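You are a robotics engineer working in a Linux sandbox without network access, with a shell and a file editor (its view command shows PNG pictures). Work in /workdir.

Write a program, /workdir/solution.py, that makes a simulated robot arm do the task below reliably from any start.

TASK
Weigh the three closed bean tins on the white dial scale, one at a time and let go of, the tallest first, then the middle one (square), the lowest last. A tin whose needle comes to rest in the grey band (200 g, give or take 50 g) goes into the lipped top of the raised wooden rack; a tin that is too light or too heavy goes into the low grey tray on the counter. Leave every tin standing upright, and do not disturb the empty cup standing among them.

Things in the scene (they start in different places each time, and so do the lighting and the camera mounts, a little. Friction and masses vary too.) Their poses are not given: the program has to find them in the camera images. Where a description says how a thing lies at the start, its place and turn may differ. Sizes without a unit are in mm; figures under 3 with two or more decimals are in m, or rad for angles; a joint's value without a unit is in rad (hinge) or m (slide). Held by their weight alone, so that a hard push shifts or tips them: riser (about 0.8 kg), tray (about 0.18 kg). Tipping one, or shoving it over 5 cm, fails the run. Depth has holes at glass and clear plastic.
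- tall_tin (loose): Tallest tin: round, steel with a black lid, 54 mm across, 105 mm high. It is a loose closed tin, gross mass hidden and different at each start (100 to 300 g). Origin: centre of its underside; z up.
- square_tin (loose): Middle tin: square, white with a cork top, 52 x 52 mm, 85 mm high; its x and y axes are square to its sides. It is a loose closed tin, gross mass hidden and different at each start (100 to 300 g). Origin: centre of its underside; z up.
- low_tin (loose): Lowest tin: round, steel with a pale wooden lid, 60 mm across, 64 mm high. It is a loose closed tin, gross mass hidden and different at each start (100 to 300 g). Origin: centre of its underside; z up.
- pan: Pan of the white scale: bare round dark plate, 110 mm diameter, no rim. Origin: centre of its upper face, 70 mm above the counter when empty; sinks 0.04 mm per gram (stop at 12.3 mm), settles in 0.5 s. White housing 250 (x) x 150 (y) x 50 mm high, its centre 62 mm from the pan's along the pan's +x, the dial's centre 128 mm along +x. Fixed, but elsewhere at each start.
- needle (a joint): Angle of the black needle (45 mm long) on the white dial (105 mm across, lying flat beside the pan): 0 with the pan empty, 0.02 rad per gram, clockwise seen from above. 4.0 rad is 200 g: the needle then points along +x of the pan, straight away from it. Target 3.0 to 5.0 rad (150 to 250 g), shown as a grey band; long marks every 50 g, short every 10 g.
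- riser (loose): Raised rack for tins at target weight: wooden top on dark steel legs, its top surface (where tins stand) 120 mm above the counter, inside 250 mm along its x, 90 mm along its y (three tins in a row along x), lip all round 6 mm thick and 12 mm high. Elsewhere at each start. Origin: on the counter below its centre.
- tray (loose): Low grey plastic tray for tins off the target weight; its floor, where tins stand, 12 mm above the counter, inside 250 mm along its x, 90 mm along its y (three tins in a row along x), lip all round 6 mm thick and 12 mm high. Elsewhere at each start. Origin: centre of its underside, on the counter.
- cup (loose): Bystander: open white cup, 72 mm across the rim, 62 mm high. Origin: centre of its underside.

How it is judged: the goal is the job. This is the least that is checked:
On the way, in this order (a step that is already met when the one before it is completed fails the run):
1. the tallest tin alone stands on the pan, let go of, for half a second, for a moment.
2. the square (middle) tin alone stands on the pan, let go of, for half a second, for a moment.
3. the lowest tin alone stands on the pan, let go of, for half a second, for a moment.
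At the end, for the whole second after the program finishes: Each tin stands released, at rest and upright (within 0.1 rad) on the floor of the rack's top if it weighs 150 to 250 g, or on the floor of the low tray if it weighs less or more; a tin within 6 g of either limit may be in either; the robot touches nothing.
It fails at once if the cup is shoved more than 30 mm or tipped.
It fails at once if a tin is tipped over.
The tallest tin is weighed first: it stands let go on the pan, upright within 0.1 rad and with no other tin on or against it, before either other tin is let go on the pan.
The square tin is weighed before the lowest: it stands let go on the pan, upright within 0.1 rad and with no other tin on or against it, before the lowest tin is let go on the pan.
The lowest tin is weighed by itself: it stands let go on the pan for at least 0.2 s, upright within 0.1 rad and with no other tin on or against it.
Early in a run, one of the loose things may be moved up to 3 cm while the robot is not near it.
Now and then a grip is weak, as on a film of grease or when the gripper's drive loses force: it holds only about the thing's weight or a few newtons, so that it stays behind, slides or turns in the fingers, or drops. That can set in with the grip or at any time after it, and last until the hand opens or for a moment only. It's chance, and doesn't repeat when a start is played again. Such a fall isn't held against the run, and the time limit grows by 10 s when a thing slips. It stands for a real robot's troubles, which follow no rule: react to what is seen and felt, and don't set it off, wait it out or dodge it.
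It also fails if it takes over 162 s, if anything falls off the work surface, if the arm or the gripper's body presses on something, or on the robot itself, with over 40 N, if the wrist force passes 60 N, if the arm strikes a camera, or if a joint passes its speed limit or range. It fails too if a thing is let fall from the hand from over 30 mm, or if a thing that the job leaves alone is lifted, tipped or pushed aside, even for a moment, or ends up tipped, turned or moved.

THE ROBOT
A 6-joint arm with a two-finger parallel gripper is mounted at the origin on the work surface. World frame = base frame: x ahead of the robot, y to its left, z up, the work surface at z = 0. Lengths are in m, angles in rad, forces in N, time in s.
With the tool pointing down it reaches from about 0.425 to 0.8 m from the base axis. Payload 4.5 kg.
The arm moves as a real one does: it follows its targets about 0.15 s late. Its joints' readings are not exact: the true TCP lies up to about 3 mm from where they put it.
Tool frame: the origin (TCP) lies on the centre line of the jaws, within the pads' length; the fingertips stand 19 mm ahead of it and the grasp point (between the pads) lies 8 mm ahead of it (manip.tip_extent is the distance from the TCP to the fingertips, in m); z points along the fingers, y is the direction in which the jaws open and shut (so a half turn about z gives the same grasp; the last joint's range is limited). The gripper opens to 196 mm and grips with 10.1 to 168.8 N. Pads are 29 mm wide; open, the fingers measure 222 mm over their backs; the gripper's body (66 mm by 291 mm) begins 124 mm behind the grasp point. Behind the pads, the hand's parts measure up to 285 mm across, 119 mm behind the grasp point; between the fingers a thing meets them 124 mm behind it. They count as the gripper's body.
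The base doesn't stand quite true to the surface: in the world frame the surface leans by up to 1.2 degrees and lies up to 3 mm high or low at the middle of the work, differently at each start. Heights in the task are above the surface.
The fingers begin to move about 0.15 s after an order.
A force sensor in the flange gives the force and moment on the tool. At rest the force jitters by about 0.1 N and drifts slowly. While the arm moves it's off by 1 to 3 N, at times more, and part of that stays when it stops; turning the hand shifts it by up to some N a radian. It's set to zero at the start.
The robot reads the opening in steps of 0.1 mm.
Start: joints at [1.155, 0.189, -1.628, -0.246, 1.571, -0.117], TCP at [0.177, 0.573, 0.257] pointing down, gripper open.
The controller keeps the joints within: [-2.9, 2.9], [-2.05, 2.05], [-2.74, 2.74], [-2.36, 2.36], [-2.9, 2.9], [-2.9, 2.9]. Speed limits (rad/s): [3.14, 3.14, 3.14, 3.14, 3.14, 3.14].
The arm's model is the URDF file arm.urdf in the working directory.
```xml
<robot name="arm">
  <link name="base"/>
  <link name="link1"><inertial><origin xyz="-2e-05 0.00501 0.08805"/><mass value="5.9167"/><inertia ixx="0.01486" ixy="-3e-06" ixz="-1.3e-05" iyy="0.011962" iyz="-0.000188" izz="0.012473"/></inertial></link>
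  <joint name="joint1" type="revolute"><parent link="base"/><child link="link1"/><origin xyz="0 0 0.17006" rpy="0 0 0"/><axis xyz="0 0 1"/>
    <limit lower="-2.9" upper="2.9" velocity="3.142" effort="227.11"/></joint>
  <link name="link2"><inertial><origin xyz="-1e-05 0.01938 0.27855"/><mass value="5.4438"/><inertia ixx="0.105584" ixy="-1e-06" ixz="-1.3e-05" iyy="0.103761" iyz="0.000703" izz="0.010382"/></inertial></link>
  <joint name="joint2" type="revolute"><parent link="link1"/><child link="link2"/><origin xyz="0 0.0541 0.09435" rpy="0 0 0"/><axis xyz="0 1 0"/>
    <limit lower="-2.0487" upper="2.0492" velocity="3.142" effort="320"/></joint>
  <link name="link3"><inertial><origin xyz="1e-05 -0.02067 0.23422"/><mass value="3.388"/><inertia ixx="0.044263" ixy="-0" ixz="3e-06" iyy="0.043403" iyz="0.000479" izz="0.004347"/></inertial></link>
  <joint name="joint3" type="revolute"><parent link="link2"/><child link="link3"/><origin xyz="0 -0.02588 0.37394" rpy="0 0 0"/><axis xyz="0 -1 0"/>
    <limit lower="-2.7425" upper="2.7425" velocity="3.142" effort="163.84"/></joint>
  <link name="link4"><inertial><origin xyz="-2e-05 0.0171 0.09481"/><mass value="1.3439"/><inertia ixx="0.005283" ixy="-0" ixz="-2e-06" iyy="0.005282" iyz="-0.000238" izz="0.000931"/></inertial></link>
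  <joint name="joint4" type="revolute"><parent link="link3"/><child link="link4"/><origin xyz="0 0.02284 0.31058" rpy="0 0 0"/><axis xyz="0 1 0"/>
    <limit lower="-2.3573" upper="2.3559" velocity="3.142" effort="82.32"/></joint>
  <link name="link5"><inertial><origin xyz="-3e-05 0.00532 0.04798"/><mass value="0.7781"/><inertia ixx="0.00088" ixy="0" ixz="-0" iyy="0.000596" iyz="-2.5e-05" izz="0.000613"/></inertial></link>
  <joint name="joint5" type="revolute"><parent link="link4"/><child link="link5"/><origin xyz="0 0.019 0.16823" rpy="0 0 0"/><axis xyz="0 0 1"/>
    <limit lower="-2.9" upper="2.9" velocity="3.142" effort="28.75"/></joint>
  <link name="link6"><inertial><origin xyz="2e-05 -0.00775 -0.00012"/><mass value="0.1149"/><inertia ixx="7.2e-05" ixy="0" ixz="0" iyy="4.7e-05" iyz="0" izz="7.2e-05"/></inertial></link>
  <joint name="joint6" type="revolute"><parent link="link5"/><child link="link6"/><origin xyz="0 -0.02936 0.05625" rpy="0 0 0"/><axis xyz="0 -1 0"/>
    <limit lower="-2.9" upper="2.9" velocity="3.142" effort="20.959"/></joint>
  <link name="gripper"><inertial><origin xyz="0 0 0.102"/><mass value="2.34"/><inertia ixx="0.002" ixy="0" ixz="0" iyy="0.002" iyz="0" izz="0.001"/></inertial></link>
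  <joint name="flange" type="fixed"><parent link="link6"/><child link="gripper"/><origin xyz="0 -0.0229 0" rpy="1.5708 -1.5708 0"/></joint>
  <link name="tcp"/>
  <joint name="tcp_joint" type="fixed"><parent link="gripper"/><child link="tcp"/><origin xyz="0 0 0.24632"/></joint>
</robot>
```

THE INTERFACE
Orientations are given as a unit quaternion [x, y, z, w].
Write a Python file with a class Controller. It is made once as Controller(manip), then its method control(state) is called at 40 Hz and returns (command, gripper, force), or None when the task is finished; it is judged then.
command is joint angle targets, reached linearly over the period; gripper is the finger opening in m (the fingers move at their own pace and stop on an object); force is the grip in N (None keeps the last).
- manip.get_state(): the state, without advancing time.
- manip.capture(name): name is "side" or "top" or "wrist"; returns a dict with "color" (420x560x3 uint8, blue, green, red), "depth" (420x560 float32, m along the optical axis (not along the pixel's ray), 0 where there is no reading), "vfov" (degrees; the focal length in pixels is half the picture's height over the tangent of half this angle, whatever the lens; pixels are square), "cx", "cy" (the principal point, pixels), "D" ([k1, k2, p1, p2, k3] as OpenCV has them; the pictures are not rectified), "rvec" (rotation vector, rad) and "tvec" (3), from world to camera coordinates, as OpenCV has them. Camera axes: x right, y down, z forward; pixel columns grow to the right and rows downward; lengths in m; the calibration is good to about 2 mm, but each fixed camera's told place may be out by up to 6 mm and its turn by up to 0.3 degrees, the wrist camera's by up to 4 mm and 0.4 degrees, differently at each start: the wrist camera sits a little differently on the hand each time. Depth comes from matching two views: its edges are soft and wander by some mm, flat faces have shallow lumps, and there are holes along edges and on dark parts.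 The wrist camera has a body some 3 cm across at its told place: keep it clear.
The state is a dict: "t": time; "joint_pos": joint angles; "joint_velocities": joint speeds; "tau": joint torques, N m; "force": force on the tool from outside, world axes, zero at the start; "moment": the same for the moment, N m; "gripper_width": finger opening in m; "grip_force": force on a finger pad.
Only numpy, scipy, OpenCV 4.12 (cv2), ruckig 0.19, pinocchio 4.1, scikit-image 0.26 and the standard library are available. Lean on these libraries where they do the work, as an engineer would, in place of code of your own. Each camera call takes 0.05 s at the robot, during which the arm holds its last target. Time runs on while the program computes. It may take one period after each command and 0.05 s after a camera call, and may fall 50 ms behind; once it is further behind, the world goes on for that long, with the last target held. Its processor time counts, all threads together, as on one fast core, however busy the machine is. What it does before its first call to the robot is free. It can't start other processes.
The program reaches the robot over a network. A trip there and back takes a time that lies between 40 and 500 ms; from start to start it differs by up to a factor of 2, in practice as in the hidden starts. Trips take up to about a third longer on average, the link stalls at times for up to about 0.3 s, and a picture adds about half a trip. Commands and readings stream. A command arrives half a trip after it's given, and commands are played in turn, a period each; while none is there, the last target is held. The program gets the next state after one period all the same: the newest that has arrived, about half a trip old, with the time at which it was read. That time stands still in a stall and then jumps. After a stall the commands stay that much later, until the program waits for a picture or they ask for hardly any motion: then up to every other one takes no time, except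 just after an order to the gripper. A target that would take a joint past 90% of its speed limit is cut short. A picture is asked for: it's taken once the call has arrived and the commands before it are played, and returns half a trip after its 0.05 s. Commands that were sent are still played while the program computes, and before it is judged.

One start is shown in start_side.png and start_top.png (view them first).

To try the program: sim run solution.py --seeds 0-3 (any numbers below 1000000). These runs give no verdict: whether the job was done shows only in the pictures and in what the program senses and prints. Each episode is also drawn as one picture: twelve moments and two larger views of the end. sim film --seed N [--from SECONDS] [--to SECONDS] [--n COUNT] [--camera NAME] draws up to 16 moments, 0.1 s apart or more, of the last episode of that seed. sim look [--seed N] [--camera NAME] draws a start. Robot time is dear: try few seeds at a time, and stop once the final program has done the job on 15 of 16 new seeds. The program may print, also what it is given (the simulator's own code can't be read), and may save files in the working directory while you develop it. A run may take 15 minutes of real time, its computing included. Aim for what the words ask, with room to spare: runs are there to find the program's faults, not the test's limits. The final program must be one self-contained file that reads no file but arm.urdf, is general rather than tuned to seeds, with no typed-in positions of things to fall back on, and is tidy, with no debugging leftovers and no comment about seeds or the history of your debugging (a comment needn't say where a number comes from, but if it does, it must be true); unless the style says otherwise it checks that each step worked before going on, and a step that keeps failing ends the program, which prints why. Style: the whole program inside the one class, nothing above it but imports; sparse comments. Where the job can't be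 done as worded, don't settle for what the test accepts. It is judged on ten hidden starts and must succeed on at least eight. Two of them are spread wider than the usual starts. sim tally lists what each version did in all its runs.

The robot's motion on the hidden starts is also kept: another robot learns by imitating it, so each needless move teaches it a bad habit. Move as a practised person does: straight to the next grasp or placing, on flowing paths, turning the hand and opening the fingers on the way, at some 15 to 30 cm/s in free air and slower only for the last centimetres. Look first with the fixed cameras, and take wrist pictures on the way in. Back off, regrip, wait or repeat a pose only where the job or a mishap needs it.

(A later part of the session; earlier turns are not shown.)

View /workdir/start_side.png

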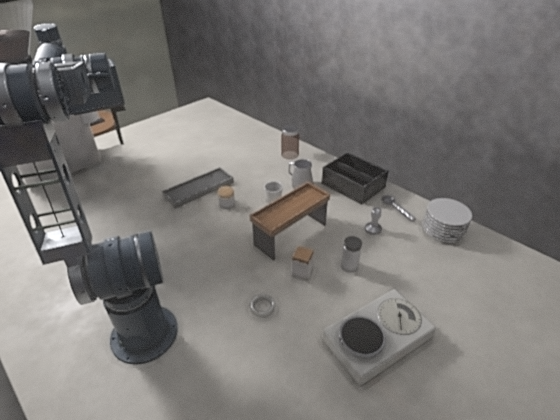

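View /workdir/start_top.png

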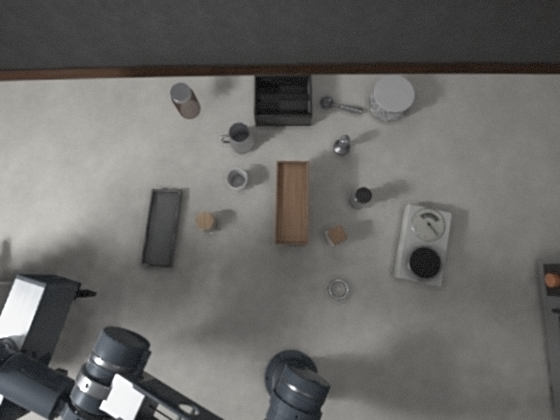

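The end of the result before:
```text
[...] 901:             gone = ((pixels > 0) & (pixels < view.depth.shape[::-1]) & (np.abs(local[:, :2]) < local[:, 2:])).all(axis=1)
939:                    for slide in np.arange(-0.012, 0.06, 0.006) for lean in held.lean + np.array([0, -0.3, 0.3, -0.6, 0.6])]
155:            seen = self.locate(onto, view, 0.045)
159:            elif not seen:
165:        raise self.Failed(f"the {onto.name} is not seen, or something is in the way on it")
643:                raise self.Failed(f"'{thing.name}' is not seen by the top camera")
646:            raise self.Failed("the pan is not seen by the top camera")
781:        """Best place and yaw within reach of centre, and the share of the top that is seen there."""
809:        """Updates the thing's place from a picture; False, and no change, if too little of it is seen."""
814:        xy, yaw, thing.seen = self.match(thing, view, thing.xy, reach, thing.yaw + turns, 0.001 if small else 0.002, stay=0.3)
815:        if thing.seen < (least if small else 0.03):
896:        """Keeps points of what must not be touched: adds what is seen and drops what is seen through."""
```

```bash
cd /workdir && cat -n solution.py | sed -n 1,480p
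```

```bash
cd /workdir && cat -n solution.py | sed -n 480,980p
```

```text
     1	from collections import deque
     2	from types import SimpleNamespace
     3	
     4	import cv2
     5	import numpy as np
     6	import pinocchio as pin
     7	import ruckig
     8	from scipy.optimize import least_squares
     9	from scipy.spatial import cKDTree
    10	from scipy.spatial.transform import Rotation
    11	
    12	
    13	class Controller:
    14	    """Weighs the tins in turn and sorts them into the rack or the tray.
    15	
    16	    Everything is planned in a frame levelled to the counter. A hand pose is (x, y, z, yaw, lean):
    17	    the point midway between the fingertips, the heading of the hand's camera side, and how far
    18	    the hand leans to that side. The job is a generator that yields one command per period.
    19	    """
    20	
    21	    class Failed(Exception):
    22	        """The job cannot go on."""
    23	
    24	    class Mishap(Exception):
    25	        """The tin has to be found and gripped anew."""
    26	
    27	    DT = 0.025
    28	    SPEED, RISE_SPEED, NEAR_SPEED, TOUCH_SPEED = 0.26, 0.18, 0.15, 0.012
    29	    TURN_SPEED, LEAN_SPEED, JOINT_SPEED = 1.3, 0.8, 2.2
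    30	    GRIP, FIRM = 30.0, 24.0
    31	    MARGIN = 0.035
    32	    LIP = 0.012
    33	    SINK_PER_GRAM, RAD_PER_GRAM = 4e-5, 0.02
    34	    PAN_PRESS = 0.007
    35	    TRIES = 5
    36	    UP = np.array([0.0, 0.0, 1.0, 0.0, 0.0])
    37	    TINS = ("tall", "square", "low")
    38	    # length, width, height of the top, depth of the coloured part below the top, round, colour
    39	    SHAPES = {
    40	        "tall": (0.054, 0.054, 0.105, 0.008, True, "dark"),
    41	        "square": (0.052, 0.052, 0.085, 0.008, False, "wood"),
    42	        "low": (0.060, 0.060, 0.064, 0.008, True, "wood"),
    43	        "pan": (0.104, 0.104, 0.070, 0.0, True, "dark"),
    44	        "scale": (0.250, 0.150, 0.050, 0.0, False, None),
    45	        "rack": (0.262, 0.102, 0.132, 0.022, False, "wood"),
    46	        "tray": (0.262, 0.102, 0.024, 0.024, False, None),
    47	    }
    48	    # how far below and above its top a depth reading still counts as part of a thing
    49	    BANDS = {"rack": (0.021, 0.010), "tray": (0.022, 0.008), "scale": (0.020, 0.030)}
    50	
    51	    def __init__(self, manip):
    52	        cv2.setNumThreads(1)
    53	        self.manip = manip
    54	        self.model = pin.buildModelFromUrdf("arm.urdf")
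    55	        self.data = self.model.createData()
    56	        self.tcp = self.model.getFrameId("tcp")
    57	        self.things = {
    58	            name: SimpleNamespace(name=name, length=s[0], width=s[1], height=s[2], skirt=s[3], round=s[4],
    59	                                  colour=s[5], xy=None, yaw=0.0, base=0.0, lying=False)
    60	            for name, s in self.SHAPES.items()}
    61	        self.tins = [self.things[name] for name in self.TINS]
    62	        self.pan, self.rack, self.tray = (self.things[name] for name in ("pan", "rack", "tray"))
    63	        self.level, self.origin = np.eye(3), np.zeros(3)
    64	        self.rays = {}
    65	        self.clutter = np.empty((0, 3))
    66	        self.forces, self.grips = deque(maxlen=16), deque(maxlen=4)
    67	        self.held = None
    68	        self.job = self.run()
    69	
    70	    def control(self, state):
    71	        self.state = state
    72	        self.forces.append(state["force"][2])
    73	        self.grips.append(state["grip_force"])
    74	        try:
    75	            return next(self.job, None)
    76	        except self.Failed as why:
    77	            print(f"stopped: {why}")
    78	            return None
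    79	
    80	    # ---- the job
    81	
    82	    def run(self):
    83	        self.survey()
    84	        for tin in self.tins:
    85	            yield from self.sort(tin)
    86	        yield from self.shift(self.hover(self.pose) - self.pose)
    87	        yield from self.wait(0.2)
    88	        print("all three tins weighed and sorted")
    89	
    90	    def sort(self, tin):
    91	        # Wrist pictures taken for earlier tins counted this one as clutter.
    92	        self.clutter, grams = self.surveyed, None
    93	        for _ in range(self.TRIES):
    94	            try:
    95	                yield from self.pick(tin)
    96	                # A tin that was picked up lying is stood up on the pan, where the hand has room to lean.
    97	                if grams is None or tin.lying:
    98	                    yield from self.put(tin, self.pan)
    99	                    grams = yield from self.weigh(tin)
   100	                    yield from self.regrip(tin)
   101	                home = self.rack if 150 <= grams <= 250 else self.tray
   102	                yield from self.put(tin, home)
   103	                self.confirm(tin, self.look("wrist"))
   104	                print(f"{tin.name} tin: {grams:.0f} g, in the {home.name}")
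   105	                return
   106	            except self.Mishap as why:
   107	                print(f"{tin.name} tin: {why}")
   108	                yield from self.recover(tin)
   109	        raise self.Failed(f"the {tin.name} tin was not sorted in {self.TRIES} tries")
   110	
   111	    def pick(self, tin):
   112	        """Ends with the tin gripped and free to rise; one under the rack's edge is drawn out first."""
   113	        for _ in range(3):
   114	            if self.astride(tin):
   115	                yield from self.regrip(tin)
   116	            else:
   117	                yield from self.reach(tin)
   118	                yield from self.close(tin)
   119	            if self.free_to_lift(tin):
   120	                return
   121	            yield from self.shift(self.plan_slide(tin))
   122	            self.look("wrist")
   123	            tin.xy = self.held_frame(self.pose)[1][:2]
   124	            if self.free_to_lift(tin):
   125	                return
   126	            yield from self.release(tin)
   127	            yield from self.straighten(tin)
   128	            self.confirm(tin, self.look("wrist"))
   129	        raise self.Failed(f"the {tin.name} tin could not be drawn clear")
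   130	
   131	    def reach(self, tin):
   132	        grasp, opening = self.plan_grasp(tin)
   133	        for _ in range(3):
   134	            yield from self.travel(self.hover(grasp, opening, tin), opening)
   135	            view, expected = self.look("wrist"), tin.xy
   136	            if not self.locate(tin, view, 0.045):
   137	                raise self.Mishap("not where it was expected")
   138	            self.update_surroundings(view, tin)
   139	            grasp, opening = self.plan_grasp(tin, keep=True)
   140	            rolling = tin.lying and np.linalg.norm(tin.xy - expected) > 0.008
   141	            if np.abs(grasp[3:] - self.pose[3:]).max() < 0.3 and not rolling:
   142	                break
   143	        else:
   144	            raise self.Mishap("keeps moving")
   145	        self.opening = opening
   146	        if (yield from self.follow(self.descent(grasp), lambda: self.pushed(8.0))):
   147	            raise self.Mishap("the fingers met something on the way in")
   148	
   149	    def put(self, tin, onto):
   150	        for _ in range(4):
   151	            if (yield from self.travel(self.hover(self.plan_place(tin, onto)))):
   152	                yield from self.steady(tin)
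   153	                continue
   154	            view = self.look("wrist")
   155	            seen = self.locate(onto, view, 0.045)
   156	            if onto is self.pan:
   157	                empty = self.wrap(self.read_dial(view), 2 * np.pi / self.RAD_PER_GRAM)
   158	                self.tare = empty if abs(empty) < 5 else 0.0
   159	            elif not seen:
   160	                continue
   161	            if (yield from self.set_down(self.plan_place(tin, onto, keep=True), soft=onto is self.pan)):
   162	                tin.yaw, tin.base, tin.lying = self.pose[3], self.floor(onto), False
   163	                yield from self.release(tin)
   164	                return
   165	        raise self.Failed(f"the {onto.name} is not seen, or something is in the way on it")
   166	
   167	    def steady(self, tin):
   168	        """The grip gave way: sees how the tin hangs now, and puts it back if it has hardly left its place."""
   169	        self.held.weak = True
   170	        yield from self.wait(0.2)
   171	        self.look("wrist")
   172	        if not tin.lying and np.linalg.norm(self.held_frame(self.pose)[1][:2] - tin.xy) < 0.035:
   173	            if (yield from self.set_down(self.standing_pose(tin.xy, tin.base, self.pose[3]))):
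   174	                yield from self.release(tin)
   175	                raise self.Mishap("the grip went weak")
   176	
   177	    def weigh(self, tin):
   178	        tin.base -= self.PAN_PRESS
   179	        if abs(self.pose[4]) > 0.12:
   180	            yield from self.straighten(tin)
   181	            yield from self.wait(0.15)
   182	        else:
   183	            yield from self.wait(0.9)
   184	        last = np.nan
   185	        for _ in range(10):
   186	            view = self.look("wrist")
   187	            grams = self.read_dial(view) - self.tare
   188	            if abs(grams - last) < 1.2:
   189	                tin.base = self.pan.height - self.SINK_PER_GRAM * min(grams, 300)
   190	                self.confirm(tin, view)
   191	                return grams
   192	            last = grams
   193	            yield from self.wait(0.1)
   194	        raise self.Failed("the needle could not be read at rest")
   195	
   196	    def confirm(self, tin, view):
   197	        if not self.locate(tin, view, 0.015):
   198	            raise self.Mishap("does not stand where it was put")
   199	
   200	    def recover(self, tin):
   201	        self.held = None
   202	        self.opening = max(self.state["gripper_width"], tin.width + 0.024)
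   203	        yield from self.wait(0.5)
   204	        view = self.look("wrist")
   205	        if (not tin.lying and self.locate(tin, view, 0.03, least=0.3)) or self.find(tin, view):
   206	            return
   207	        for camera, pose in (("wrist", np.r_[self.pose[:2], 0.28, self.pose[3], 0]), ("top", self.start)):
   208	            yield from self.travel(pose)
   209	            yield from self.wait(0.2)
   210	            if self.find(tin, self.look(camera)):
   211	                return
   212	        raise self.Failed(f"the {tin.name} tin cannot be found")
   213	
   214	    # ---- the hand
   215	
   216	    def astride(self, tin):
   217	        """True if the open fingers already stand on both sides of the tin."""
   218	        if tin.lying or abs(self.pose[4]) > 0.3 or self.pose[2] > tin.base + tin.height:
   219	            return False
   220	        grasp = self.grasp_pose(tin, *self.pose[3:])
   221	        x, y, _ = np.abs((grasp - self.pose)[:3] @ self.rotation(self.pose))
   222	        return x < 0.03 and y < 0.012 and self.clearance(grasp, self.obstacles(tin, tin.xy, 0.3)) > 0.003
   223	
   224	    def straighten(self, tin):
   225	        yield from self.shift(self.grasp_pose(tin, self.pose[3], 0.0) - self.pose)
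   226	
   227	    def regrip(self, tin):
   228	        turn = 0.0 if tin.round else self.wrap(tin.yaw - self.pose[3], np.pi / 2)
   229	        grasp = self.grasp_pose(tin, self.pose[3] + turn, self.pose[4])
   230	        if abs(turn) < 0.2 or self.clearance(grasp, self.obstacles(tin, tin.xy, 0.3)) < 0.008:
   231	            grasp = self.grasp_pose(tin, *self.pose[3:])
   232	        if (np.abs(grasp - self.pose) > [0.008, 0.008, 0.009, 0.1, 0.1]).any():
   233	            yield from self.shift(grasp - self.pose)
   234	        yield from self.close(tin)
   235	
   236	    def close(self, tin):
   237	        self.opening = 0.0
   238	        width, touching = self.state["gripper_width"], 0
   239	        for _ in range(80):
   240	            yield from self.wait(self.DT)
   241	            last, width = width, self.state["gripper_width"]
   242	            touching += self.grips[-1] > 1
   243	            if width < tin.width - 0.002:
   244	                raise self.Mishap("the fingers did not close squarely on it")
   245	            if abs(width - last) < 3e-4 and self.grips[-1] > self.FIRM:
   246	                break
   247	            if touching > 12:
   248	                raise self.Mishap("the grip is weak")
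   249	        else:
   250	            raise self.Failed("the fingers do not close")
   251	        foot, lean = np.r_[tin.xy, tin.base], self.pose[4]
   252	        if tin.lying:
   253	            foot += np.r_[-tin.height / 2 * self.heading(tin.yaw), tin.width / 2]
   254	            lean -= np.pi / 2 * np.sign(np.cos(self.pose[3] - tin.yaw))
   255	        foot = (foot - self.pose[:3]) @ self.rotation(self.pose) * [1, 0, 1]
   256	        self.held = SimpleNamespace(tin=tin, foot=foot, lean=lean, width=width, weak=False)
   257	
   258	    def release(self, tin):
   259	        square_on = tin.round or self.state["gripper_width"] < tin.width + 0.004
   260	        self.opening = (tin.width if square_on else np.hypot(tin.width, tin.length)) + 0.024
   261	        tin.xy, self.held = self.held_frame(self.pose)[1][:2], None
   262	        for _ in range(80):
   263	            yield from self.wait(self.DT)
   264	            if self.state["gripper_width"] > self.opening - 0.008:
   265	                return
   266	        raise self.Failed("the fingers do not open")
   267	
   268	    def pushed(self, newtons):
   269	        return self.forces[-1] - np.median(self.forces) > newtons
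   270	
   271	    def weakened(self):
   272	        return self.held and not self.held.weak and max(self.grips) < self.FIRM
   273	
   274	    def set_down(self, goal, soft=False):
   275	        """Lowers the tin onto its place; False if it met something higher up."""
   276	        if soft:
   277	            # The pan gives by 4 to 12 mm under a tin, so no search for contact is needed.
   278	            path = self.descent(goal - self.PAN_PRESS * self.UP)
   279	        else:
   280	            path = self.descent(goal + 0.004 * self.UP)
   281	            creep = np.outer(np.arange(0, -0.007, -self.TOUCH_SPEED * self.DT), self.UP)
   282	            path = self.overlay([(0, path), (max(len(path) - 6, 0), creep)])
   283	
   284	        def landed():
   285	            near = not soft and self.measured_pose()[2] < goal[2] + 0.005
   286	            return self.pushed(3.0 if near else 8.0)
   287	
   288	        yield from self.follow(path, landed)
   289	        return self.pose[2] < goal[2] + 0.007
   290	
   291	    # ---- planning
   292	
   293	    @staticmethod
   294	    def wrap(angle, period=2 * np.pi):
   295	        return (angle + period / 2) % period - period / 2
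   296	
   297	    @staticmethod
   298	    def heading(yaw):
   299	        return np.array([np.cos(yaw), np.sin(yaw)])
   300	
   301	    @staticmethod
   302	    def cheapest(options, extra_cost):
   303	        best, best_cost = None, np.inf
   304	        for cost, option in sorted(options, key=lambda o: o[0]):
   305	            if cost >= best_cost:
   306	                break
   307	            cost += extra_cost(option)
   308	            if cost < best_cost:
   309	                best, best_cost = option, cost
   310	        return best
   311	
   312	    @staticmethod
   313	    def crowding(room):
   314	        return 4 * (max(0.016 - room, 0) / 0.016) ** 2 if room > 0 else np.inf
   315	
   316	    def floor(self, onto):
   317	        return onto.height if onto is self.pan else onto.height - self.LIP
   318	
   319	    def grasp_pose(self, tin, yaw, lean, cover=0.55):
   320	        if tin.lying:
   321	            point, depth = np.r_[tin.xy + 0.1 * tin.height * self.heading(tin.yaw), tin.width / 2 + 0.002], 0.012
   322	        else:
   323	            point, depth = np.r_[tin.xy, (1 - cover) * tin.height + 0.018], 0.018
   324	        pose = np.r_[point, yaw, lean] + tin.base * self.UP
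   325	        pose[:3] += depth * self.rotation(pose)[:, 2]
   326	        return pose
   327	
   328	    def grasp_choices(self, tin, liked):
   329	        """Cost, yaw, lean and breadth between the fingers of each way to take the tin."""
   330	        if tin.lying:
   331	            return [(6 * (0.8 - lean) ** 2, tin.yaw + half * np.pi, lean * (-1) ** half, tin.width)
   332	                    for half in range(-3, 4) for lean in (0.8, 0.6, 0.45, 0.3, 0.15, 0.0)]
   333	        choices = []
   334	        for yaw in (liked if tin.round else tin.yaw) + np.arange(-36, 37) * np.pi / 12:
   335	            skew = 0.0 if tin.round else abs(self.wrap(yaw - tin.yaw, np.pi / 2))
   336	            choices += [(lean + (skew > 0.01) + skew, yaw, lean, tin.width * (np.cos(skew) + np.sin(skew)))
   337	                        for lean in (0.0, 0.25, 0.5, 0.7, 0.85)]
   338	        return choices
   339	
   340	    def plan_grasp(self, tin, keep=False):
   341	        """Hand pose and opening with the best room round the fingers; keep favours the present turn."""
   342	        points = self.obstacles(tin, tin.xy, 0.3)
   343	        beside = self.beyond(tin, points) < 0.07
   344	        points = points[points[:, 2] > tin.base + np.where(beside, 0.02 * (tin.base > 0.005), 0.06)]
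   345	        outward = np.arctan2(tin.xy[1], tin.xy[0])
   346	        liked = self.pose[3] if keep else np.clip((self.pose[3] + self.pan.yaw) / 2, outward - 1, outward + 1)
   347	        options = []
   348	        for cost, yaw, lean, breadth in self.grasp_choices(tin, liked):
   349	            if abs(yaw - outward) < 2.85:
   350	                cost += 1.2 * (abs(yaw - liked) + abs(lean - self.pose[4])) if keep else 0.4 * abs(yaw - liked)
   351	                options += [(cost + self.crowding(gap + 0.002) + 2 * (0.55 - cover), (yaw, lean, cover, breadth + 2 * gap))
   352	                            for gap in (0.016, 0.011, 0.007) for cover in (0.55, 0.4)]
   353	
   354	        def extra_cost(option):
   355	            pose = self.grasp_pose(tin, *option[:3])
   356	            crowded = self.crowding(self.clearance(pose, points, option[3]))
   357	            return crowded if np.isinf(crowded) or self.attainable(pose, pose + 0.08 * self.way_out(pose), points) else np.inf
   358	
   359	        best = self.cheapest(options, extra_cost)
   360	        if best is None:
   361	            raise self.Failed(f"there is no room for the fingers round the {tin.name} tin")
   362	        return self.grasp_pose(tin, *best[:3]), best[3]
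   363	
   364	    def free_to_lift(self, tin):
   365	        points = self.obstacles(tin, tin.xy, 0.2)
   366	        over = points[points[:, 2] > tin.base + tin.height]
   367	        return tin.lying or (self.pose[4] < 0.3 and self.clearance(self.pose + 0.05 * self.UP, over) > 0.006)
   368	
   369	    def plan_slide(self, tin):
   370	        """The shortest sideways move to where the tin can rise and an upright hand has room."""
   371	        points = self.obstacles(tin, tin.xy, 0.2)
   372	        points = points[points[:, 2] > tin.base + 0.015]
   373	        over = points[:, 2] > tin.base + tin.height
   374	        upright = self.grasp_pose(tin, self.pose[3], 0.0)
   375	
   376	        def extra_cost(shift):
   377	            above = min(self.clearance(self.pose + shift + z * self.UP, points[over]) for z in (0.0, 0.05))
   378	            beside = min(self.clearance(self.pose + shift * share, points[~over]) for share in (0.5, 1.0))
   379	            beside = min(beside, self.clearance(upright + shift, points, self.held.width + 0.024, load=False))
   380	            return 10 * max(0.014 - above, 0) + 15 * max(0.008 - beside, 0)
   381	
   382	        shifts = [np.r_[length * self.heading(self.rack.yaw + turn), 0.001, 0, 0]
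   383	                  for length in np.arange(0.002, 0.09, 0.008) for turn in np.arange(12) * np.pi / 6]
   384	        return self.cheapest([(np.linalg.norm(shift), shift) for shift in shifts], extra_cost)
   385	
   386	    def plan_place(self, tin, onto, keep=False):
   387	        """Hand pose that stands the held tin on the pan, or on a free third of the rack or tray."""
   388	        floor = self.floor(onto)
   389	        there = [other.xy for other in self.tins if other is not tin and abs(other.base - floor) < 0.005]
   390	        offsets = (0.0,) if onto is self.pan else (-0.078, 0.0, 0.078)
   391	        points = self.obstacles(tin, onto.xy, 0.5)
   392	        points = points[points[:, 2] > floor + self.LIP + 0.008]
   393	        options = []
   394	        for offset in offsets:
   395	            spot = onto.xy + offset * self.heading(onto.yaw)
   396	            if any(np.linalg.norm(spot - xy) < 0.055 for xy in there):
   397	                continue
   398	            for turn in np.linspace(-1.5, 1.5, 13):
   399	                pose = self.standing_pose(spot, floor, onto.yaw + turn)
   400	                distance, swing = np.linalg.norm((pose - self.pose)[:2]), abs(pose[3] - self.pose[3])
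   401	                if keep:
   402	                    cost = 20 * distance + 1.2 * swing
   403	                elif onto is self.pan:
   404	                    cost = 0.3 * swing + 0.4 * max(abs(turn) - 0.6, 0)
   405	                else:
   406	                    cost = 0.5 * distance + 0.3 * swing + 0.5 * abs(turn) + offset + 0.2 * (offset == 0)
   407	                options.append((cost, pose))
   408	
   409	        def extra_cost(pose):
   410	            poses = (pose, pose * [1, 1, 1, 1, 0]) if onto is self.pan else (pose,)
   411	            room = min(self.clearance(p, points, self.held.width + 0.024, load=False) for p in poses)
   412	            return self.crowding(room - 0.004) if self.attainable(pose, self.hover(pose), points) else np.inf
   413	
   414	        best = self.cheapest(options, extra_cost)
   415	        if best is None:
   416	            raise self.Failed(f"there is no room to put the {tin.name} tin on the {onto.name}")
   417	        return best
   418	
   419	    def standing_pose(self, spot, floor, yaw):
   420	        # The wrist cannot lay the hand quite level; a tin left a little tilted settles on its base.
   421	        lean = np.clip(self.held.lean, -1.2, 1.2)
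   422	        pose = np.r_[spot, floor + self.held.width / 2 * np.sin(abs(self.held.lean - lean)), yaw, lean]
   423	        pose[:3] -= self.rotation(pose) @ self.held.foot
   424	        return pose
   425	
   426	    def way_out(self, pose):
   427	        return self.UP if self.held else np.r_[-self.rotation(pose)[:, 2], 0, 0]
   428	
   429	    def hover(self, pose, opening=None, target=None):
   430	        """The pose backed off until it is just short of the target tin and well clear of the rest."""
   431	        points = self.obstacles(self.held.tin if self.held else target, pose[:2], 0.35)
   432	        own = self.outline(target) if target else points[:0]
   433	        for back in np.arange(0.03, 0.25, 0.005):
   434	            above = pose + back * self.way_out(pose)
   435	            if self.clearance(above, own, opening) > 0.016 and self.clearance(above, points, opening) > 0.03:
   436	                break
   437	        return above
   438	
   439	    def held_frame(self, pose):
   440	        upright = self.rotation([0, 0, 0, pose[3], pose[4] - self.held.lean])
   441	        return upright, pose[:3] + self.rotation(pose) @ self.held.foot
   442	
   443	    def clearance(self, pose, points, opening=None, load=True):
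   444	        """Least distance from the points to the hand and its tin, each drawn out backwards."""
   445	        if not len(points):
   446	            return np.inf
   447	        if opening is None:
   448	            opening = self.held.width if self.held else self.opening
   449	        x, y, z = self.rotation(pose).T @ (points - pose[:3]).T
   450	        side = np.abs(y)
   451	        fingers = np.maximum(np.maximum(np.abs(x) - 0.0145, side - opening / 2 - 0.013), z)
   452	        body = np.maximum(np.maximum(np.abs(x) - 0.036, side - 0.15), z + 0.126)
   453	        camera = np.maximum(np.maximum(np.abs(x - 0.05) - 0.055, side - 0.06), z + 0.22)
   454	        room = min(fingers.min(), body.min(), camera.min())
   455	        if self.held and load:
   456	            turn, foot = self.held_frame(pose)
   457	            x, y, z = turn.T @ (points - foot).T
   458	            wide = np.hypot(x, y) if self.held.tin.round else np.maximum(np.abs(x), np.abs(y))
   459	            room = min(room, np.maximum(wide - self.held.width / 2, z).min())
   460	        return room
   461	
   462	    def obstacles(self, but, centre, radius):
   463	        points = np.vstack([self.clutter] + [self.outline(t) for t in self.tins + [self.rack] if t is not but])
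   464	        return points[np.linalg.norm(points[:, :2] - centre, axis=1) < radius]
   465	
   466	    @staticmethod
   467	    def extent(thing):
   468	        """Half length, half width, height and roundness of the thing as it rests."""
   469	        if thing.lying:
   470	            return thing.height / 2, thing.width / 2, thing.width, False
   471	        return thing.length / 2, thing.width / 2, thing.height, thing.round
   472	
   473	    def outline(self, thing):
   474	        a, b, height, is_round = self.extent(thing)
   475	        x, y = (g.ravel() for g in np.meshgrid(np.linspace(-a, a, int(a / 0.004)), np.linspace(-b, b, int(b / 0.004))))
   476	        rim = np.maximum(np.abs(x) / a, np.abs(y) / b)
   477	        if is_round:
   478	            x, y = np.array([x, y]) * rim * a / np.maximum(np.hypot(x, y), 1e-9)
   479	        layers = [(height, rim < 2)]
   480	        for z in np.arange(height - 0.012, 0.01, -0.012):
```

```text
   480	        for z in np.arange(height - 0.012, 0.01, -0.012):
   481	            legs = thing is self.rack and z < 0.105
   482	            layers.append((z, (np.abs(x) > a - 0.014) | (np.abs(y) < 0.006) if legs else rim > 0.99))
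   483	        points = np.vstack([np.c_[x[keep], y[keep], np.full(keep.sum(), z)] for z, keep in layers])
   484	        return Rotation.from_euler("z", thing.yaw).apply(points) + np.r_[thing.xy, thing.base]
   485	
   486	    # ---- motion
   487	
   488	    def ramp(self, change, speed):
   489	        """Jerk-limited offsets from zero to change, one per period."""
   490	        size = max(np.linalg.norm(change[:3]) / speed, abs(change[3]) / self.TURN_SPEED, abs(change[4]) / self.LEAN_SPEED)
   491	        if size < 1e-4:
   492	            return change[None]
   493	        given, course = ruckig.InputParameter(1), ruckig.Trajectory(1)
   494	        given.target_position, given.max_velocity, given.max_acceleration, given.max_jerk = [size], [1], [3.5], [20]
   495	        ruckig.Ruckig(1).calculate(given, course)
   496	        times = np.linspace(0, course.duration, int(course.duration / self.DT) + 2)[1:]
   497	        return np.outer([course.at_time(t)[0][0] / size for t in times], change)
   498	
   499	    @staticmethod
   500	    def overlay(parts):
   501	        """Sum of moves that start at different periods."""
   502	        ticks = np.arange(max(start + len(part) for start, part in parts))
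   503	        return sum(part[np.clip(ticks - start, 0, len(part) - 1)] * (ticks >= start)[:, None] for start, part in parts)
   504	
   505	    def travel(self, goal, opening=None):
   506	        """Up, across and down as one arc, as low and as rounded as the things on the way allow.
   507	
   508	        Returns True if it stopped because the grip went weak.
   509	        """
   510	        start = self.pose
   511	        flat = (goal - start) * (1 - self.UP)
   512	        points = self.obstacles(self.held and self.held.tin, start[:2] + flat[:2] / 2, np.linalg.norm(flat[:2]) / 2 + 0.25)
   513	        points = points[points[:, 2] > min(start[2], goal[2]) - 0.12]
   514	
   515	        def free(poses):
   516	            for pose in poses:
   517	                away = min(np.linalg.norm((pose - end) * [1, 1, 0, 0.06, 0.06]) for end in (start, goal))
   518	                if away > 0.003 and self.clearance(pose, points) < min(self.MARGIN, 0.8 * away):
   519	                    return False
   520	            return True
   521	
   522	        across = self.ramp(flat, self.SPEED)
   523	        # A tin is lifted clear of its place before it moves off sideways.
   524	        lifting = self.held and not self.held.weak
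   525	        for top in max(start[2] + (0.06 if lifting else 0), goal[2]) + np.arange(0, 0.25, 0.015):
   526	            if free(start + (top - start[2]) * self.UP + across[::4]):
   527	                break
   528	        rise = self.ramp((top - start[2]) * self.UP, self.RISE_SPEED)
   529	        for lead in range(14 if lifting else 0, len(rise) + 3, 3):
   530	            if free(start + self.overlay([(0, rise), (lead, across)])[:len(rise):2]):
   531	                break
   532	        gradual = (top - goal[2]) / (len(across) * self.DT * np.array([0.7, 0.4])) + 1e-3
   533	        endings = [(speed, 0) for speed in gradual[gradual < self.RISE_SPEED]]
   534	        for speed, tail in endings + [(self.RISE_SPEED, tail) for tail in range(0, 80, 3)]:
   535	            fall = self.ramp((goal[2] - top) * self.UP, speed)
   536	            drop = max(lead + len(across) + tail - len(fall), len(rise) // 2)
   537	            path = start + self.overlay([(0, rise), (lead, across), (drop, fall)])
   538	            if tail >= len(fall) or free(path[drop::2]):
   539	                break
   540	        # The next move takes over just before this one has come to rest.
   541	        path = path[:max(len(path) - 3, 1)]
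   542	        if (yield from self.follow(path[:len(rise)], self.weakened)):
   543	            return True
   544	        self.opening = opening or self.opening
   545	        return (yield from self.follow(path[len(rise):], self.weakened))
   546	
   547	    def descent(self, goal):
   548	        """The last stretch to the goal; any sideways correction is done within its first centimetre."""
   549	        way = self.way_out(goal)
   550	        along = way * (way @ (goal - self.pose))
   551	        aside, down = self.ramp(goal - self.pose - along, self.NEAR_SPEED), self.ramp(along, self.NEAR_SPEED)
   552	        aligned = np.sum(np.linalg.norm((aside[-1] - aside) * [1, 1, 1, 0.06, 0.06], axis=1) > 0.002)
   553	        entered = np.sum(np.linalg.norm(down, axis=1) < 0.012)
   554	        path = self.overlay([(0, aside), (max(aligned - entered, 0), down)])
   555	        return self.pose + path[min(2, len(path) - 1):]
   556	
   557	    def shift(self, change):
   558	        yield from self.follow(self.pose + self.ramp(change, self.NEAR_SPEED))
   559	
   560	    def wait(self, seconds):
   561	        yield from self.follow([self.pose] * round(seconds / self.DT))
   562	
   563	    def follow(self, path, stop=None):
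   564	        """Plays a path; returns True if stop() cut it short."""
   565	        for pose in path:
   566	            lost = self.held and self.state["gripper_width"] < self.held.tin.width - 0.008
   567	            if lost or (stop and stop()):
   568	                self.pose = self.pose + max(self.measured_pose()[2] - self.pose[2], 0) * self.UP
   569	                if lost:
   570	                    raise self.Mishap("slipped out of the fingers")
   571	                return True
   572	            last, self.pose, self.q = self.q, pose, self.solve(pose, self.q, 3)[0]
   573	            if self.q[2] > -0.15 or (np.abs(self.q) > self.model.upperPositionLimit).any():
   574	                raise self.Failed("the way leads beyond the arm's reach")
   575	            self.q_gap *= 0.95
   576	            periods = 1 + int(np.abs(self.q - last).max() / (self.JOINT_SPEED * self.DT))
   577	            for q in np.linspace(last, self.q, periods + 1)[1:]:
   578	                yield q + self.q_gap, self.opening, self.GRIP
   579	        return False
   580	
   581	    # ---- kinematics
   582	
   583	    @staticmethod
   584	    def rotation(pose):
   585	        cy, sy, cl, sl = np.cos(pose[3]), np.sin(pose[3]), np.cos(pose[4]), np.sin(pose[4])
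   586	        return np.array([[cy * cl, sy, -cy * sl], [sy * cl, -cy, -sy * sl], [-sl, 0, -cl]])
   587	
   588	    def forward(self, q):
   589	        pin.framesForwardKinematics(self.model, self.data, q)
   590	        frame = self.data.oMf[self.tcp]
   591	        return frame.rotation.copy(), frame.translation + self.manip.tip_extent * frame.rotation[:, 2]
   592	
   593	    def measured_pose(self):
   594	        turn, tip = self.forward(np.asarray(self.state["joint_pos"]))
   595	        turn = self.level.T @ turn
   596	        return np.r_[(tip - self.origin) @ self.level, np.arctan2(turn[1, 0], turn[0, 0]), -np.arcsin(turn[2, 0])]
   597	
   598	    def solve(self, pose, q, rounds):
   599	        turn, tip = self.level @ self.rotation(pose), self.level @ pose[:3] + self.origin
   600	        target = tip - self.manip.tip_extent * turn[:, 2]
   601	        for _ in range(rounds):
   602	            jacobian = pin.computeFrameJacobian(self.model, self.data, q, self.tcp, pin.LOCAL_WORLD_ALIGNED)
   603	            frame = pin.updateFramePlacement(self.model, self.data, self.tcp)
   604	            error = np.r_[target - frame.translation, pin.log3(turn @ frame.rotation.T)]
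   605	            step = np.linalg.solve(jacobian.T @ jacobian + 1e-6 * np.eye(6), jacobian.T @ error)
   606	            q = q + step / max(1.0, np.abs(step).max() / 0.4)
   607	        return q, np.linalg.norm(error)
   608	
   609	    def reachable(self, pose, points):
   610	        """True if the arm gets there within its joint ranges, with its wrist clear of the points."""
   611	        outward = np.arctan2(pose[1], pose[0])
   612	        q, error = self.solve(pose, np.r_[outward, self.q_start[1:5], outward - pose[3]], 10)
   613	        singular = q[2] > -0.4 or np.sin(q[4]) < 0.3
   614	        if error > 1e-3 or singular or (np.abs(q) > self.model.upperPositionLimit - 0.04).any():
   615	            return False
   616	        wrist = np.array([(self.data.oMi[joint].translation - self.origin) @ self.level for joint in (4, 5, 6)])
   617	        camera = pose[:3] + self.rotation(pose) @ self.mount[1]
   618	        return min(wrist[:, 2].min(), camera[2] + 0.06) > 0.11 and (np.linalg.norm(points[:, None] - wrist, axis=2) > 0.085).all()
   619	
   620	    def attainable(self, pose, hover, points):
   621	        """True if the pose and its hover are in reach, and, for a leaning hand, the way there too."""
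   622	        poses = [pose, hover]
   623	        if max(abs(pose[4]), abs(self.pose[4])) > 0.1:
   624	            top = max(self.pose[2], hover[2]) + 0.04
   625	            way = self.pose + np.outer(np.linspace(0.2, 1, 5), hover - self.pose)
   626	            poses += list(way * (1 - self.UP) + top * self.UP)
   627	        return all(self.reachable(p, points) for p in poses)
   628	
   629	    # ---- pictures
   630	
   631	    def survey(self):
   632	        self.q = self.q_start = np.array(self.state["joint_pos"])
   633	        self.opening = self.state["gripper_width"]
   634	        self.calibrate_wrist()
   635	        view = self.look("top")
   636	        self.level, self.origin = view.level, view.origin
   637	        self.pose = self.start = self.measured_pose()
   638	        self.q = self.solve(self.pose, self.q, 5)[0]
   639	        self.q_gap = self.q_start - self.q
   640	        scale = self.things["scale"]
   641	        for thing in [self.rack, self.tray, scale] + self.tins:
   642	            if not self.search(thing, view):
   643	                raise self.Failed(f"'{thing.name}' is not seen by the top camera")
   644	        self.pan.xy = scale.xy
   645	        if not self.locate(self.pan, view, 0.08):
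   646	            raise self.Failed("the pan is not seen by the top camera")
   647	        self.pan.yaw = self.wrap(scale.yaw + np.pi * (self.heading(scale.yaw) @ (scale.xy - self.pan.xy) < 0))
   648	        self.update_clutter(view, self.tins + [self.rack])
   649	        self.surveyed = self.clutter
   650	
   651	    def capture(self, name):
   652	        shot = self.manip.capture(name)
   653	        rows, cols = shot["depth"].shape
   654	        focal = rows / 2 / np.tan(np.radians(shot["vfov"]) / 2)
   655	        lens, bend = np.array([[focal, 0, shot["cx"]], [0, focal, shot["cy"]], [0, 0, 1]]), np.array(shot["D"], float)
   656	        if name not in self.rays:
   657	            pixels = np.mgrid[:cols, :rows].T.reshape(-1, 1, 2).astype(np.float32)
   658	            flat = cv2.undistortPoints(pixels, lens, bend).reshape(rows, cols, 2)
   659	            self.rays[name] = np.dstack([flat, np.ones((rows, cols), np.float32)])
   660	        turn = cv2.Rodrigues(np.array(shot["rvec"], float))[0].T
   661	        return SimpleNamespace(name=name, colour=shot["color"], depth=shot["depth"], lens=lens, bend=bend, turn=turn,
   662	                               eye=-turn @ np.ravel(shot["tvec"]), local=self.rays[name] * shot["depth"][..., None])
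   663	
   664	    @staticmethod
   665	    def transform(points, turn, shift):
   666	        return cv2.transform(points, np.c_[turn, shift])
   667	
   668	    def calibrate_wrist(self):
   669	        """Finds where the camera really sits from the gripper's front face and the pads."""
   670	        view = self.capture("wrist")
   671	        turn, tip = self.forward(self.q)
   672	        self.mount = turn.T @ view.turn, (view.eye - tip) @ turn
   673	        x, y, z = self.transform(view.local, *self.mount)[view.depth > 0].T
   674	        face = (np.abs(z + 0.17) < 0.018) & (np.abs(y) < 0.05)
   675	        pads = (np.abs(z + 0.04) < 0.022) & (np.abs(x) < 0.007) & (np.abs(np.abs(y) - self.opening / 2) < 0.008)
   676	        middle = (np.median(y[pads & (y > 0)]) + np.median(y[pads & (y < 0)])) / 2
   677	        self.camera_shift = np.nan_to_num([0.033 - np.median(x[face]), -middle, 0])
   678	
   679	    def look(self, name):
   680	        """A picture with its points in the counter's frame, levelled by the counter it shows."""
   681	        view = self.capture(name)
   682	        view.robot = np.zeros(view.depth.shape, bool)
   683	        if name == "wrist":
   684	            view.eye = view.eye + view.turn @ self.mount[0].T @ self.camera_shift
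   685	            view.in_hand = self.transform(view.local, self.mount[0], self.mount[1] + self.camera_shift)
   686	            if self.held:
   687	                self.measure_hold(view)
   688	            view.robot = self.hand_mask(view)
   689	        turn, eye = self.level.T @ view.turn, (view.eye - self.origin) @ self.level
   690	        plane, view.white = self.fit_counter(view, turn, eye)
   691	        under = self.pose[:2] if name == "wrist" else np.zeros(2)
   692	        rise = plane @ np.r_[under, 1]
   693	        view.level = Rotation.align_vectors([np.r_[-plane[:2], 1]], [[0, 0, 1]])[0].as_matrix()
   694	        view.origin = np.r_[under, rise]
   695	        view.turn, view.eye = view.level.T @ turn, (eye - view.origin) @ view.level + np.r_[under, 0]
   696	        if name == "wrist":
   697	            # Heights count from the counter under the hand, as the hand's own camera sees it.
   698	            self.origin = self.origin + rise * self.level[:, 2]
   699	            self.pose = self.pose - rise * self.UP
   700	        view.points = self.transform(view.local, view.turn, view.eye)
   701	        view.robot |= (view.depth > 0) & (cv2.magnitude(*cv2.split(view.points)[:2]) < 0.25)
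   702	        nearest = cv2.erode(np.where(view.depth > 0, view.depth, np.float32(9)), np.ones((3, 3), np.uint8))
   703	        view.solid = (view.depth > 0) & (view.depth - nearest < 0.003 + 0.007 * view.depth) & ~view.robot
   704	        return view
   705	
   706	    def fit_counter(self, view, turn, eye):
   707	        """The counter's plane z = ax + by + c, and its colour."""
   708	        close = view.name == "wrist"
   709	        points = self.transform(view.local[::5, ::5], turn, eye)
   710	        bare = (view.depth[::5, ::5] > 0) & (np.abs(points[..., 2]) < 0.03) & (np.linalg.norm(points, axis=2) < 0.95)
   711	        if bare.sum() < 100:
   712	            raise self.Failed(f"the {view.name} camera does not see the counter")
   713	        z, terms = points[bare][:, 2], np.c_[points[bare][:, :2], np.ones(bare.sum())]
   714	        plane = np.array([0, 0, np.percentile(z, 30 if close else 50)])
   715	        for band in (0.006, 0.004, 0.003) if close else (0.015, 0.007, 0.005, 0.004):
   716	            keep = np.abs(terms @ plane - z) < band
< truncated lines 238-258 >
...dim == 3 else cv2.INTER_NEAREST) for image in images]
   738	
   739	    # ---- finding things
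   740	
   741	    def evidence(self, thing, view, centre, cells, step):
   742	        """+1 where the thing's top seems to be, -1 where it cannot be, 0 where the view is blocked."""
   743	        top = thing.base + thing.height
   744	        layers = view.colour, view.points[..., 2], view.solid.view(np.uint8), (~view.robot).view(np.uint8)
   745	        colour, z, solid, visible = self.rectify(view, layers, centre, top, cells, step)
   746	        blue, green, red = cv2.split(cv2.GaussianBlur(colour.astype(np.float32), (3, 3), 0) / view.white)
   747	        below, over = self.BANDS.get(thing.name, (0.009, 0.009))
   748	        level, above = (solid > 0) & (z > top - below) & (z < top + over), (solid > 0) & (z > top + over)
   749	        nearby = np.ones((2 * round(0.02 / step) + 1,) * 2, np.uint8)
   750	        if thing.colour == "wood":
   751	            warmth = (red - blue) / (red + blue + 0.1)
   752	            tone = np.clip(cv2.dilate(cv2.GaussianBlur(warmth, (0, 0), 0.003 / step) * level, nearby), 0.09, 0.2)
   753	            match = (warmth / tone - 0.5) / 0.25
   754	        elif thing.colour == "dark":
   755	            tone = cv2.erode(np.where(level, cv2.GaussianBlur(green, (0, 0), 0.003 / step), np.float32(0.55)), nearby)
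   756	            match = (tone + 0.2 - green) / 0.12
   757	        else:
   758	            match = (z - 0.006) / 0.006
   759	        # Depth edges wander, so close to them the colour decides.
   760	        wander = max(round(0.006 / step), 1) if thing.colour else 0
   761	        disc = cv2.getStructuringElement(cv2.MORPH_ELLIPSE, (2 * wander + 1,) * 2)
   762	        beside, hidden = (cv2.dilate(mask.view(np.uint8), disc) > 0 for mask in (level, above))
   763	        score = np.where(beside, np.clip(match, -1, 1), np.where(solid > 0, -1, np.clip(match, -1, 0.1)))
   764	        score[(visible == 0) | (hidden & ~level)] = 0
   765	        return score.astype(np.float32)
   766	
   767	    def stencil(self, thing, view, centre, yaw, cells, step):
   768	        """The thing's coloured silhouette as it appears on the level of its top."""
   769	        a, b = thing.length / 2, thing.width / 2
   770	        rim = a * self.heading(np.linspace(0, 2 * np.pi, 32)).T if thing.round else [[a, b], [-a, b], [-a, -b], [a, -b]]
   771	        rim = rim @ np.array([self.heading(yaw), self.heading(yaw + np.pi / 2)])
   772	        parallax = thing.skirt / (view.eye[2] - thing.base - thing.height + thing.skirt)
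   773	        rim = np.vstack([rim, rim + parallax * (view.eye[:2] - centre - rim)])
   774	        fine = np.zeros((4 * (2 * cells + 1),) * 2, np.uint8)
   775	        corners = np.round(((rim / step + cells) * 4 + 1.5) * 16).astype(np.int32)
   776	        cv2.fillConvexPoly(fine, cv2.convexHull(corners), 255, shift=4)
   777	        stencil = cv2.resize(fine, None, fx=0.25, fy=0.25, interpolation=cv2.INTER_AREA).astype(np.float32)
   778	        return stencil / stencil.sum()
   779	
   780	    def match(self, thing, view, centre, reach, yaws, step, stay=0.0):
   781	        """Best place and yaw within reach of centre, and the share of the top that is seen there."""
   782	        span = round(reach / step)
   783	        cells = int(((thing.length if thing.round else np.hypot(thing.length, thing.width)) / 2 + 0.008) / step)
   784	        score = self.evidence(thing, view, centre, span + cells, step)
   785	        offsets = (np.mgrid[:2 * span + 1, :2 * span + 1].T - span) * step
   786	        pull = stay * np.linalg.norm(offsets, axis=2)
   787	
   788	        def best_at(yaw):
   789	            fit = cv2.matchTemplate(score, self.stencil(thing, view, centre, yaw, cells, step), cv2.TM_CCORR)
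   790	            fit = cv2.GaussianBlur(fit, (5, 5), 0)
   791	            _, peak, _, (col, row) = cv2.minMaxLoc(fit - pull)
   792	            peak -= stay * abs(yaw - thing.yaw) * (thing.length - thing.width) / 2
   793	            return peak, yaw, fit[row, col], *(centre + offsets[row, col])
   794	
   795	        best = max(map(best_at, [thing.yaw] if thing.round else yaws))
   796	        for turn in () if thing.round else (yaws[1] - yaws[0]) / np.array([2, 4, 8]):
   797	            best = max(best, best_at(best[1] - turn), best_at(best[1] + turn))
   798	        return np.array(best[3:]), best[1], best[2]
   799	
   800	    def search(self, thing, view):
   801	        """Looks for a thing everywhere within the arm's reach."""
   802	        period = np.pi / 2 if thing.length == thing.width else np.pi
   803	        yaws = np.arange(-period / 2, period / 2, 0.26)
   804	        step = 0.004 if thing.name in self.TINS else 0.008
   805	        thing.xy, thing.yaw, _ = self.match(thing, view, np.array([0.5, 0.0]), 0.66, yaws, step)
   806	        return self.locate(thing, view, 0.015)
   807	
   808	    def locate(self, thing, view, reach, least=0.1):
   809	        """Updates the thing's place from a picture; False, and no change, if too little of it is seen."""
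   810	        if thing.lying:
   811	            return self.find(thing, view)
   812	        small = thing.length < 0.2
   813	        turns = np.arange(-3, 3) * np.pi / 12 if small else np.array([-0.06, 0.0, 0.06])
   814	        xy, yaw, thing.seen = self.match(thing, view, thing.xy, reach, thing.yaw + turns, 0.001 if small else 0.002, stay=0.3)
   815	        if thing.seen < (least if small else 0.03):
   816	            return False
   817	        thing.xy, thing.yaw = xy, yaw
   818	        if thing.name in self.TINS and view.name == "wrist":
   819	            # Seen at a slant, a tin's side places it better than its lid.
   820	            points = view.points[::2, ::2][view.solid[::2, ::2]]
   821	            points = points[(self.beyond(thing, points) < 0.012) & (points[:, 2] > thing.base + 0.02)]
   822	            depth = thing.base + thing.height - points[:, 2]
   823	            if np.sum(depth > 0.005) > 120:
   824	                self.fit_surface(thing, points[depth > -0.003])
   825	        return True
   826	
   827	    def beyond(self, thing, points):
   828	        """How far the points lie outside the thing's footprint."""
   829	        a, b, _, is_round = self.extent(thing)
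   830	        x, y = np.abs([self.heading(thing.yaw), self.heading(thing.yaw + np.pi / 2)] @ (points[:, :2] - thing.xy).T)
   831	        return np.hypot(x, y) - a if is_round else np.maximum(x - a, y - b)
   832	
   833	    def fit_surface(self, tin, points):
   834	        """Moves the tin so that its surface passes through the points; returns the misfit."""
   835	        def distance(fit):
   836	            x, y = [self.heading(fit[2]), self.heading(fit[2] + np.pi / 2)] @ (points[:, :2] - fit[:2]).T
   837	            z = points[:, 2] - fit[3]
   838	            along, u, v = (x, y, z - tin.width / 2) if tin.lying else (z - tin.height / 2, x, y)
   839	            across = np.hypot(u, v) if tin.round else np.maximum(np.abs(u), np.abs(v))
   840	            return np.maximum(across - tin.width / 2, np.abs(along) - tin.height / 2)
   841	
   842	        guess = np.r_[tin.xy, tin.yaw, tin.base]
   843	        result = least_squares(lambda fit: np.r_[distance(fit), (fit - guess) * [0.1, 0.1, 0.003, 0.1]], guess,
   844	                               loss="soft_l1", f_scale=0.001, x_scale=[1, 1, 30, 1], max_nfev=15)
   845	        tin.xy, tin.yaw = result.x[:2], result.x[2]
   846	        if tin.lying:
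   847	            tin.base = result.x[3]
   848	        return np.abs(distance(result.x)).mean()
   849	
   850	    def find(self, tin, view):
   851	        """Finds a dropped tin, standing or lying, as the largest thing that was not there before."""
   852	        def cell(points):
   853	            return tuple(np.clip(np.floor(points[:, :2] / 0.006).astype(int) + 170, 0, 339).T)
   854	
   855	        known, ground = self.obstacles(tin, np.zeros(2), 1.0), np.zeros((340, 340), np.float32)
   856	        np.maximum.at(ground, cell(known), known[:, 2])
   857	        points, colours = view.points[view.solid], view.colour[view.solid] / view.white
   858	        fresh = (points[:, 2] > cv2.dilate(ground, np.ones((5, 5), np.uint8))[cell(points)] + 0.02) & self.in_reach(points)
   859	        points, colours = points[fresh], colours[fresh]
   860	        marks = np.zeros(ground.shape, np.uint8)
   861	        marks[cell(points)] = 1
   862	        _, labels, stats, _ = cv2.connectedComponentsWithStats(marks)
   863	        areas = np.where(stats[:, :4][:, 2:].max(axis=1) < 25, stats[:, cv2.CC_STAT_AREA], 0)
   864	        if areas.max() < 30:
   865	            return False
   866	        chosen = labels[cell(points)] == areas.argmax()
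   867	        points, colours = points[chosen], colours[chosen]
   868	        top, under = np.percentile(points[:, 2], 90), np.median(cv2.dilate(ground, None)[cell(points)])
   869	        centre = np.array(cv2.minAreaRect(points[:, :2].astype(np.float32))[0])
   870	        tin.xy, tin.base, tin.lying = centre, top - tin.height, False
   871	        if abs(tin.base - under) < 0.02 and self.locate(tin, view, 0.02, least=0.35):
   872	            return True
   873	        tin.lying, fits = True, []
   874	        for yaw in np.arange(6) * np.pi / 6:
   875	            tin.xy, tin.yaw, tin.base = centre, yaw, top - tin.width
   876	            fits.append((self.fit_surface(tin, points[::len(points) // 400 + 1]), tin.xy, tin.yaw, tin.base))
   877	        misfit, tin.xy, tin.yaw, tin.base = min(fits, key=lambda fit: fit[0])
   878	        along = (points[:, :2] - tin.xy) @ self.heading(tin.yaw)
   879	        blue, green, red = colours.T
   880	        lid = -green if tin.colour == "dark" else (red - blue) / (red + blue + 0.1)
   881	        low, high = np.percentile(along, [8, 92])
   882	        tin.yaw = self.wrap(tin.yaw + np.pi * (lid[along <= low].mean() > lid[along >= high].mean()))
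   883	        return misfit < 0.004
   884	
   885	    @staticmethod
   886	    def in_reach(points):
   887	        return (np.abs(np.hypot(points[:, 0], points[:, 1]) - 0.62) < 0.38) & (points[:, 2] < 0.235)
   888	
   889	    def update_surroundings(self, view, tin):
   890	        for thing in self.tins + [self.rack]:
   891	            if thing is not tin and self.beyond(thing, self.pose[None])[0] < 0.12:
   892	                self.locate(thing, view, 0.04, least=0.2)
   893	        self.update_clutter(view, [tin])
   894	
   895	    def update_clutter(self, view, without):
   896	        """Keeps points of what must not be touched: adds what is seen and drops what is seen through."""
   897	        old = self.clutter
   898	        if len(old):
   899	            local = (old - view.eye) @ view.turn
   900	            pixels = cv2.projectPoints(local, np.zeros(3), np.zeros(3), view.lens, view.bend)[0][:, 0]
   901	            gone = ((pixels > 0) & (pixels < view.depth.shape[::-1]) & (np.abs(local[:, :2]) < local[:, 2:])).all(axis=1)
   902	            col, row = pixels[gone].astype(int).T
   903	            nearest = cv2.erode(np.where(view.robot, 0, view.depth), np.ones((3, 3), np.uint8))
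   904	            gone[gone] = nearest[row, col] > local[gone, 2] + 0.008
   905	            old = old[~gone]
   906	        stride = 2 if view.name == "wrist" else 1
   907	        new = view.points[::stride, ::stride][view.solid[::stride, ::stride]]
   908	        new = new[(new[:, 2] > 0.012) & self.in_reach(new)]
   909	        points = np.vstack([new, old])
   910	        for thing in without:
   911	            points = points[(self.beyond(thing, points) > 0.01) | (points[:, 2] < thing.base + 0.004)]
   912	        points = points[np.unique(np.floor(points / 0.006).astype(int) @ [1 << 24, 1 << 12, 1], return_index=True)[1]]
   913	        self.clutter = points[cKDTree(points).query(points, [5])[0][:, 0] < 0.014]
   914	
   915	    # ---- the tin in the hand, and the dial
   916	
   917	    @staticmethod
   918	    def tin_axis(lean):
   919	        return -np.array([np.sin(lean), np.cos(lean)])
   920	
   921	    def hold_fit(self):
   922	        """The held tin in the hand's x-z plane: the middle of its lid, and the lean that stands it upright."""
   923	        return np.r_[self.held.foot[[0, 2]] + self.held.tin.height * self.tin_axis(self.held.lean), self.held.lean]
   924	
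   925	    def hold_distance(self, points, fit):
   926	        up, half = self.tin_axis(fit[2]), self.held.tin.height / 2
   927	        along, across = (points - fit[:2]) @ up, (points - fit[:2]) @ [up[1], -up[0]]
   928	        return np.maximum(np.abs(across) - self.held.width / 2, np.abs(along + half) - half)
   929	
   930	    def measure_hold(self, view):
   931	        """Fits the tin's outline to the points between the fingers, in case it slid or turned."""
   932	        x, y, z = view.in_hand[::2, ::2][view.depth[::2, ::2] > 0].T
   933	        points = np.c_[x, z][(np.abs(y) < 0.008) & (z > -0.1) & (z < 0.025) & (np.abs(x) < 0.08)]
   934	        if len(points) < 20:
   935	            return
   936	        held, lid = self.held, self.hold_fit()[:2]
   937	        axis = self.tin_axis(held.lean)
   938	        guesses = [np.r_[lid - slide * axis + 0.02 * (self.tin_axis(lean) - axis), lean]
   939	                   for slide in np.arange(-0.012, 0.06, 0.006) for lean in held.lean + np.array([0, -0.3, 0.3, -0.6, 0.6])]
   940	        guess = min(guesses, key=lambda fit: np.minimum(np.abs(self.hold_distance(points, fit)), 0.008).sum())
   941	        fit = least_squares(lambda fit: self.hold_distance(points, fit), guess,
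   942	                            loss="cauchy", f_scale=0.001, x_scale=[1, 1, 30], max_nfev=20).x
   943	        if abs(fit[2] - held.lean) > 0.06:
   944	            held.lean = fit[2]
   945	        held.foot[[0, 2]] = fit[:2] - held.tin.height * self.tin_axis(held.lean)
   946	
   947	    def read_dial(self, view):
   948	        """Grams shown by the needle, or NaN if no needle is made out."""
   949	        centre = self.pan.xy + 0.128 * self.heading(self.pan.yaw)
   950	        grey = self.rectify(view, [view.colour], centre, 0.055, 75, 0.001)[0].mean(axis=2).astype(np.float32)
   951	        ink = 1 - grey / np.maximum(cv2.morphologyEx(grey, cv2.MORPH_CLOSE, np.ones((15, 15), np.uint8)), 1)
   952	        _, darkness, _, hub = cv2.minMaxLoc(cv2.GaussianBlur(ink, (0, 0), 3)[59:92, 59:92])
   953	        hub = np.add(hub, 59.0)
   954	        spokes = cv2.warpPolar(ink, (40, 720), tuple(hub), 40, cv2.INTER_LINEAR)[:, 12:].mean(axis=1)
   955	        if darkness < 0.3 or np.abs(hub - 75).max() > 15 or spokes.max() < np.median(spokes) + 0.15:
   956	            return np.nan
   957	        away = centre + (hub - 75) * 0.001 - self.pan.xy
   958	        clockwise = np.arctan2(away[1], away[0]) - spokes.argmax() * np.pi / 360
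   959	        return 200 + self.wrap(clockwise) / self.RAD_PER_GRAM
```

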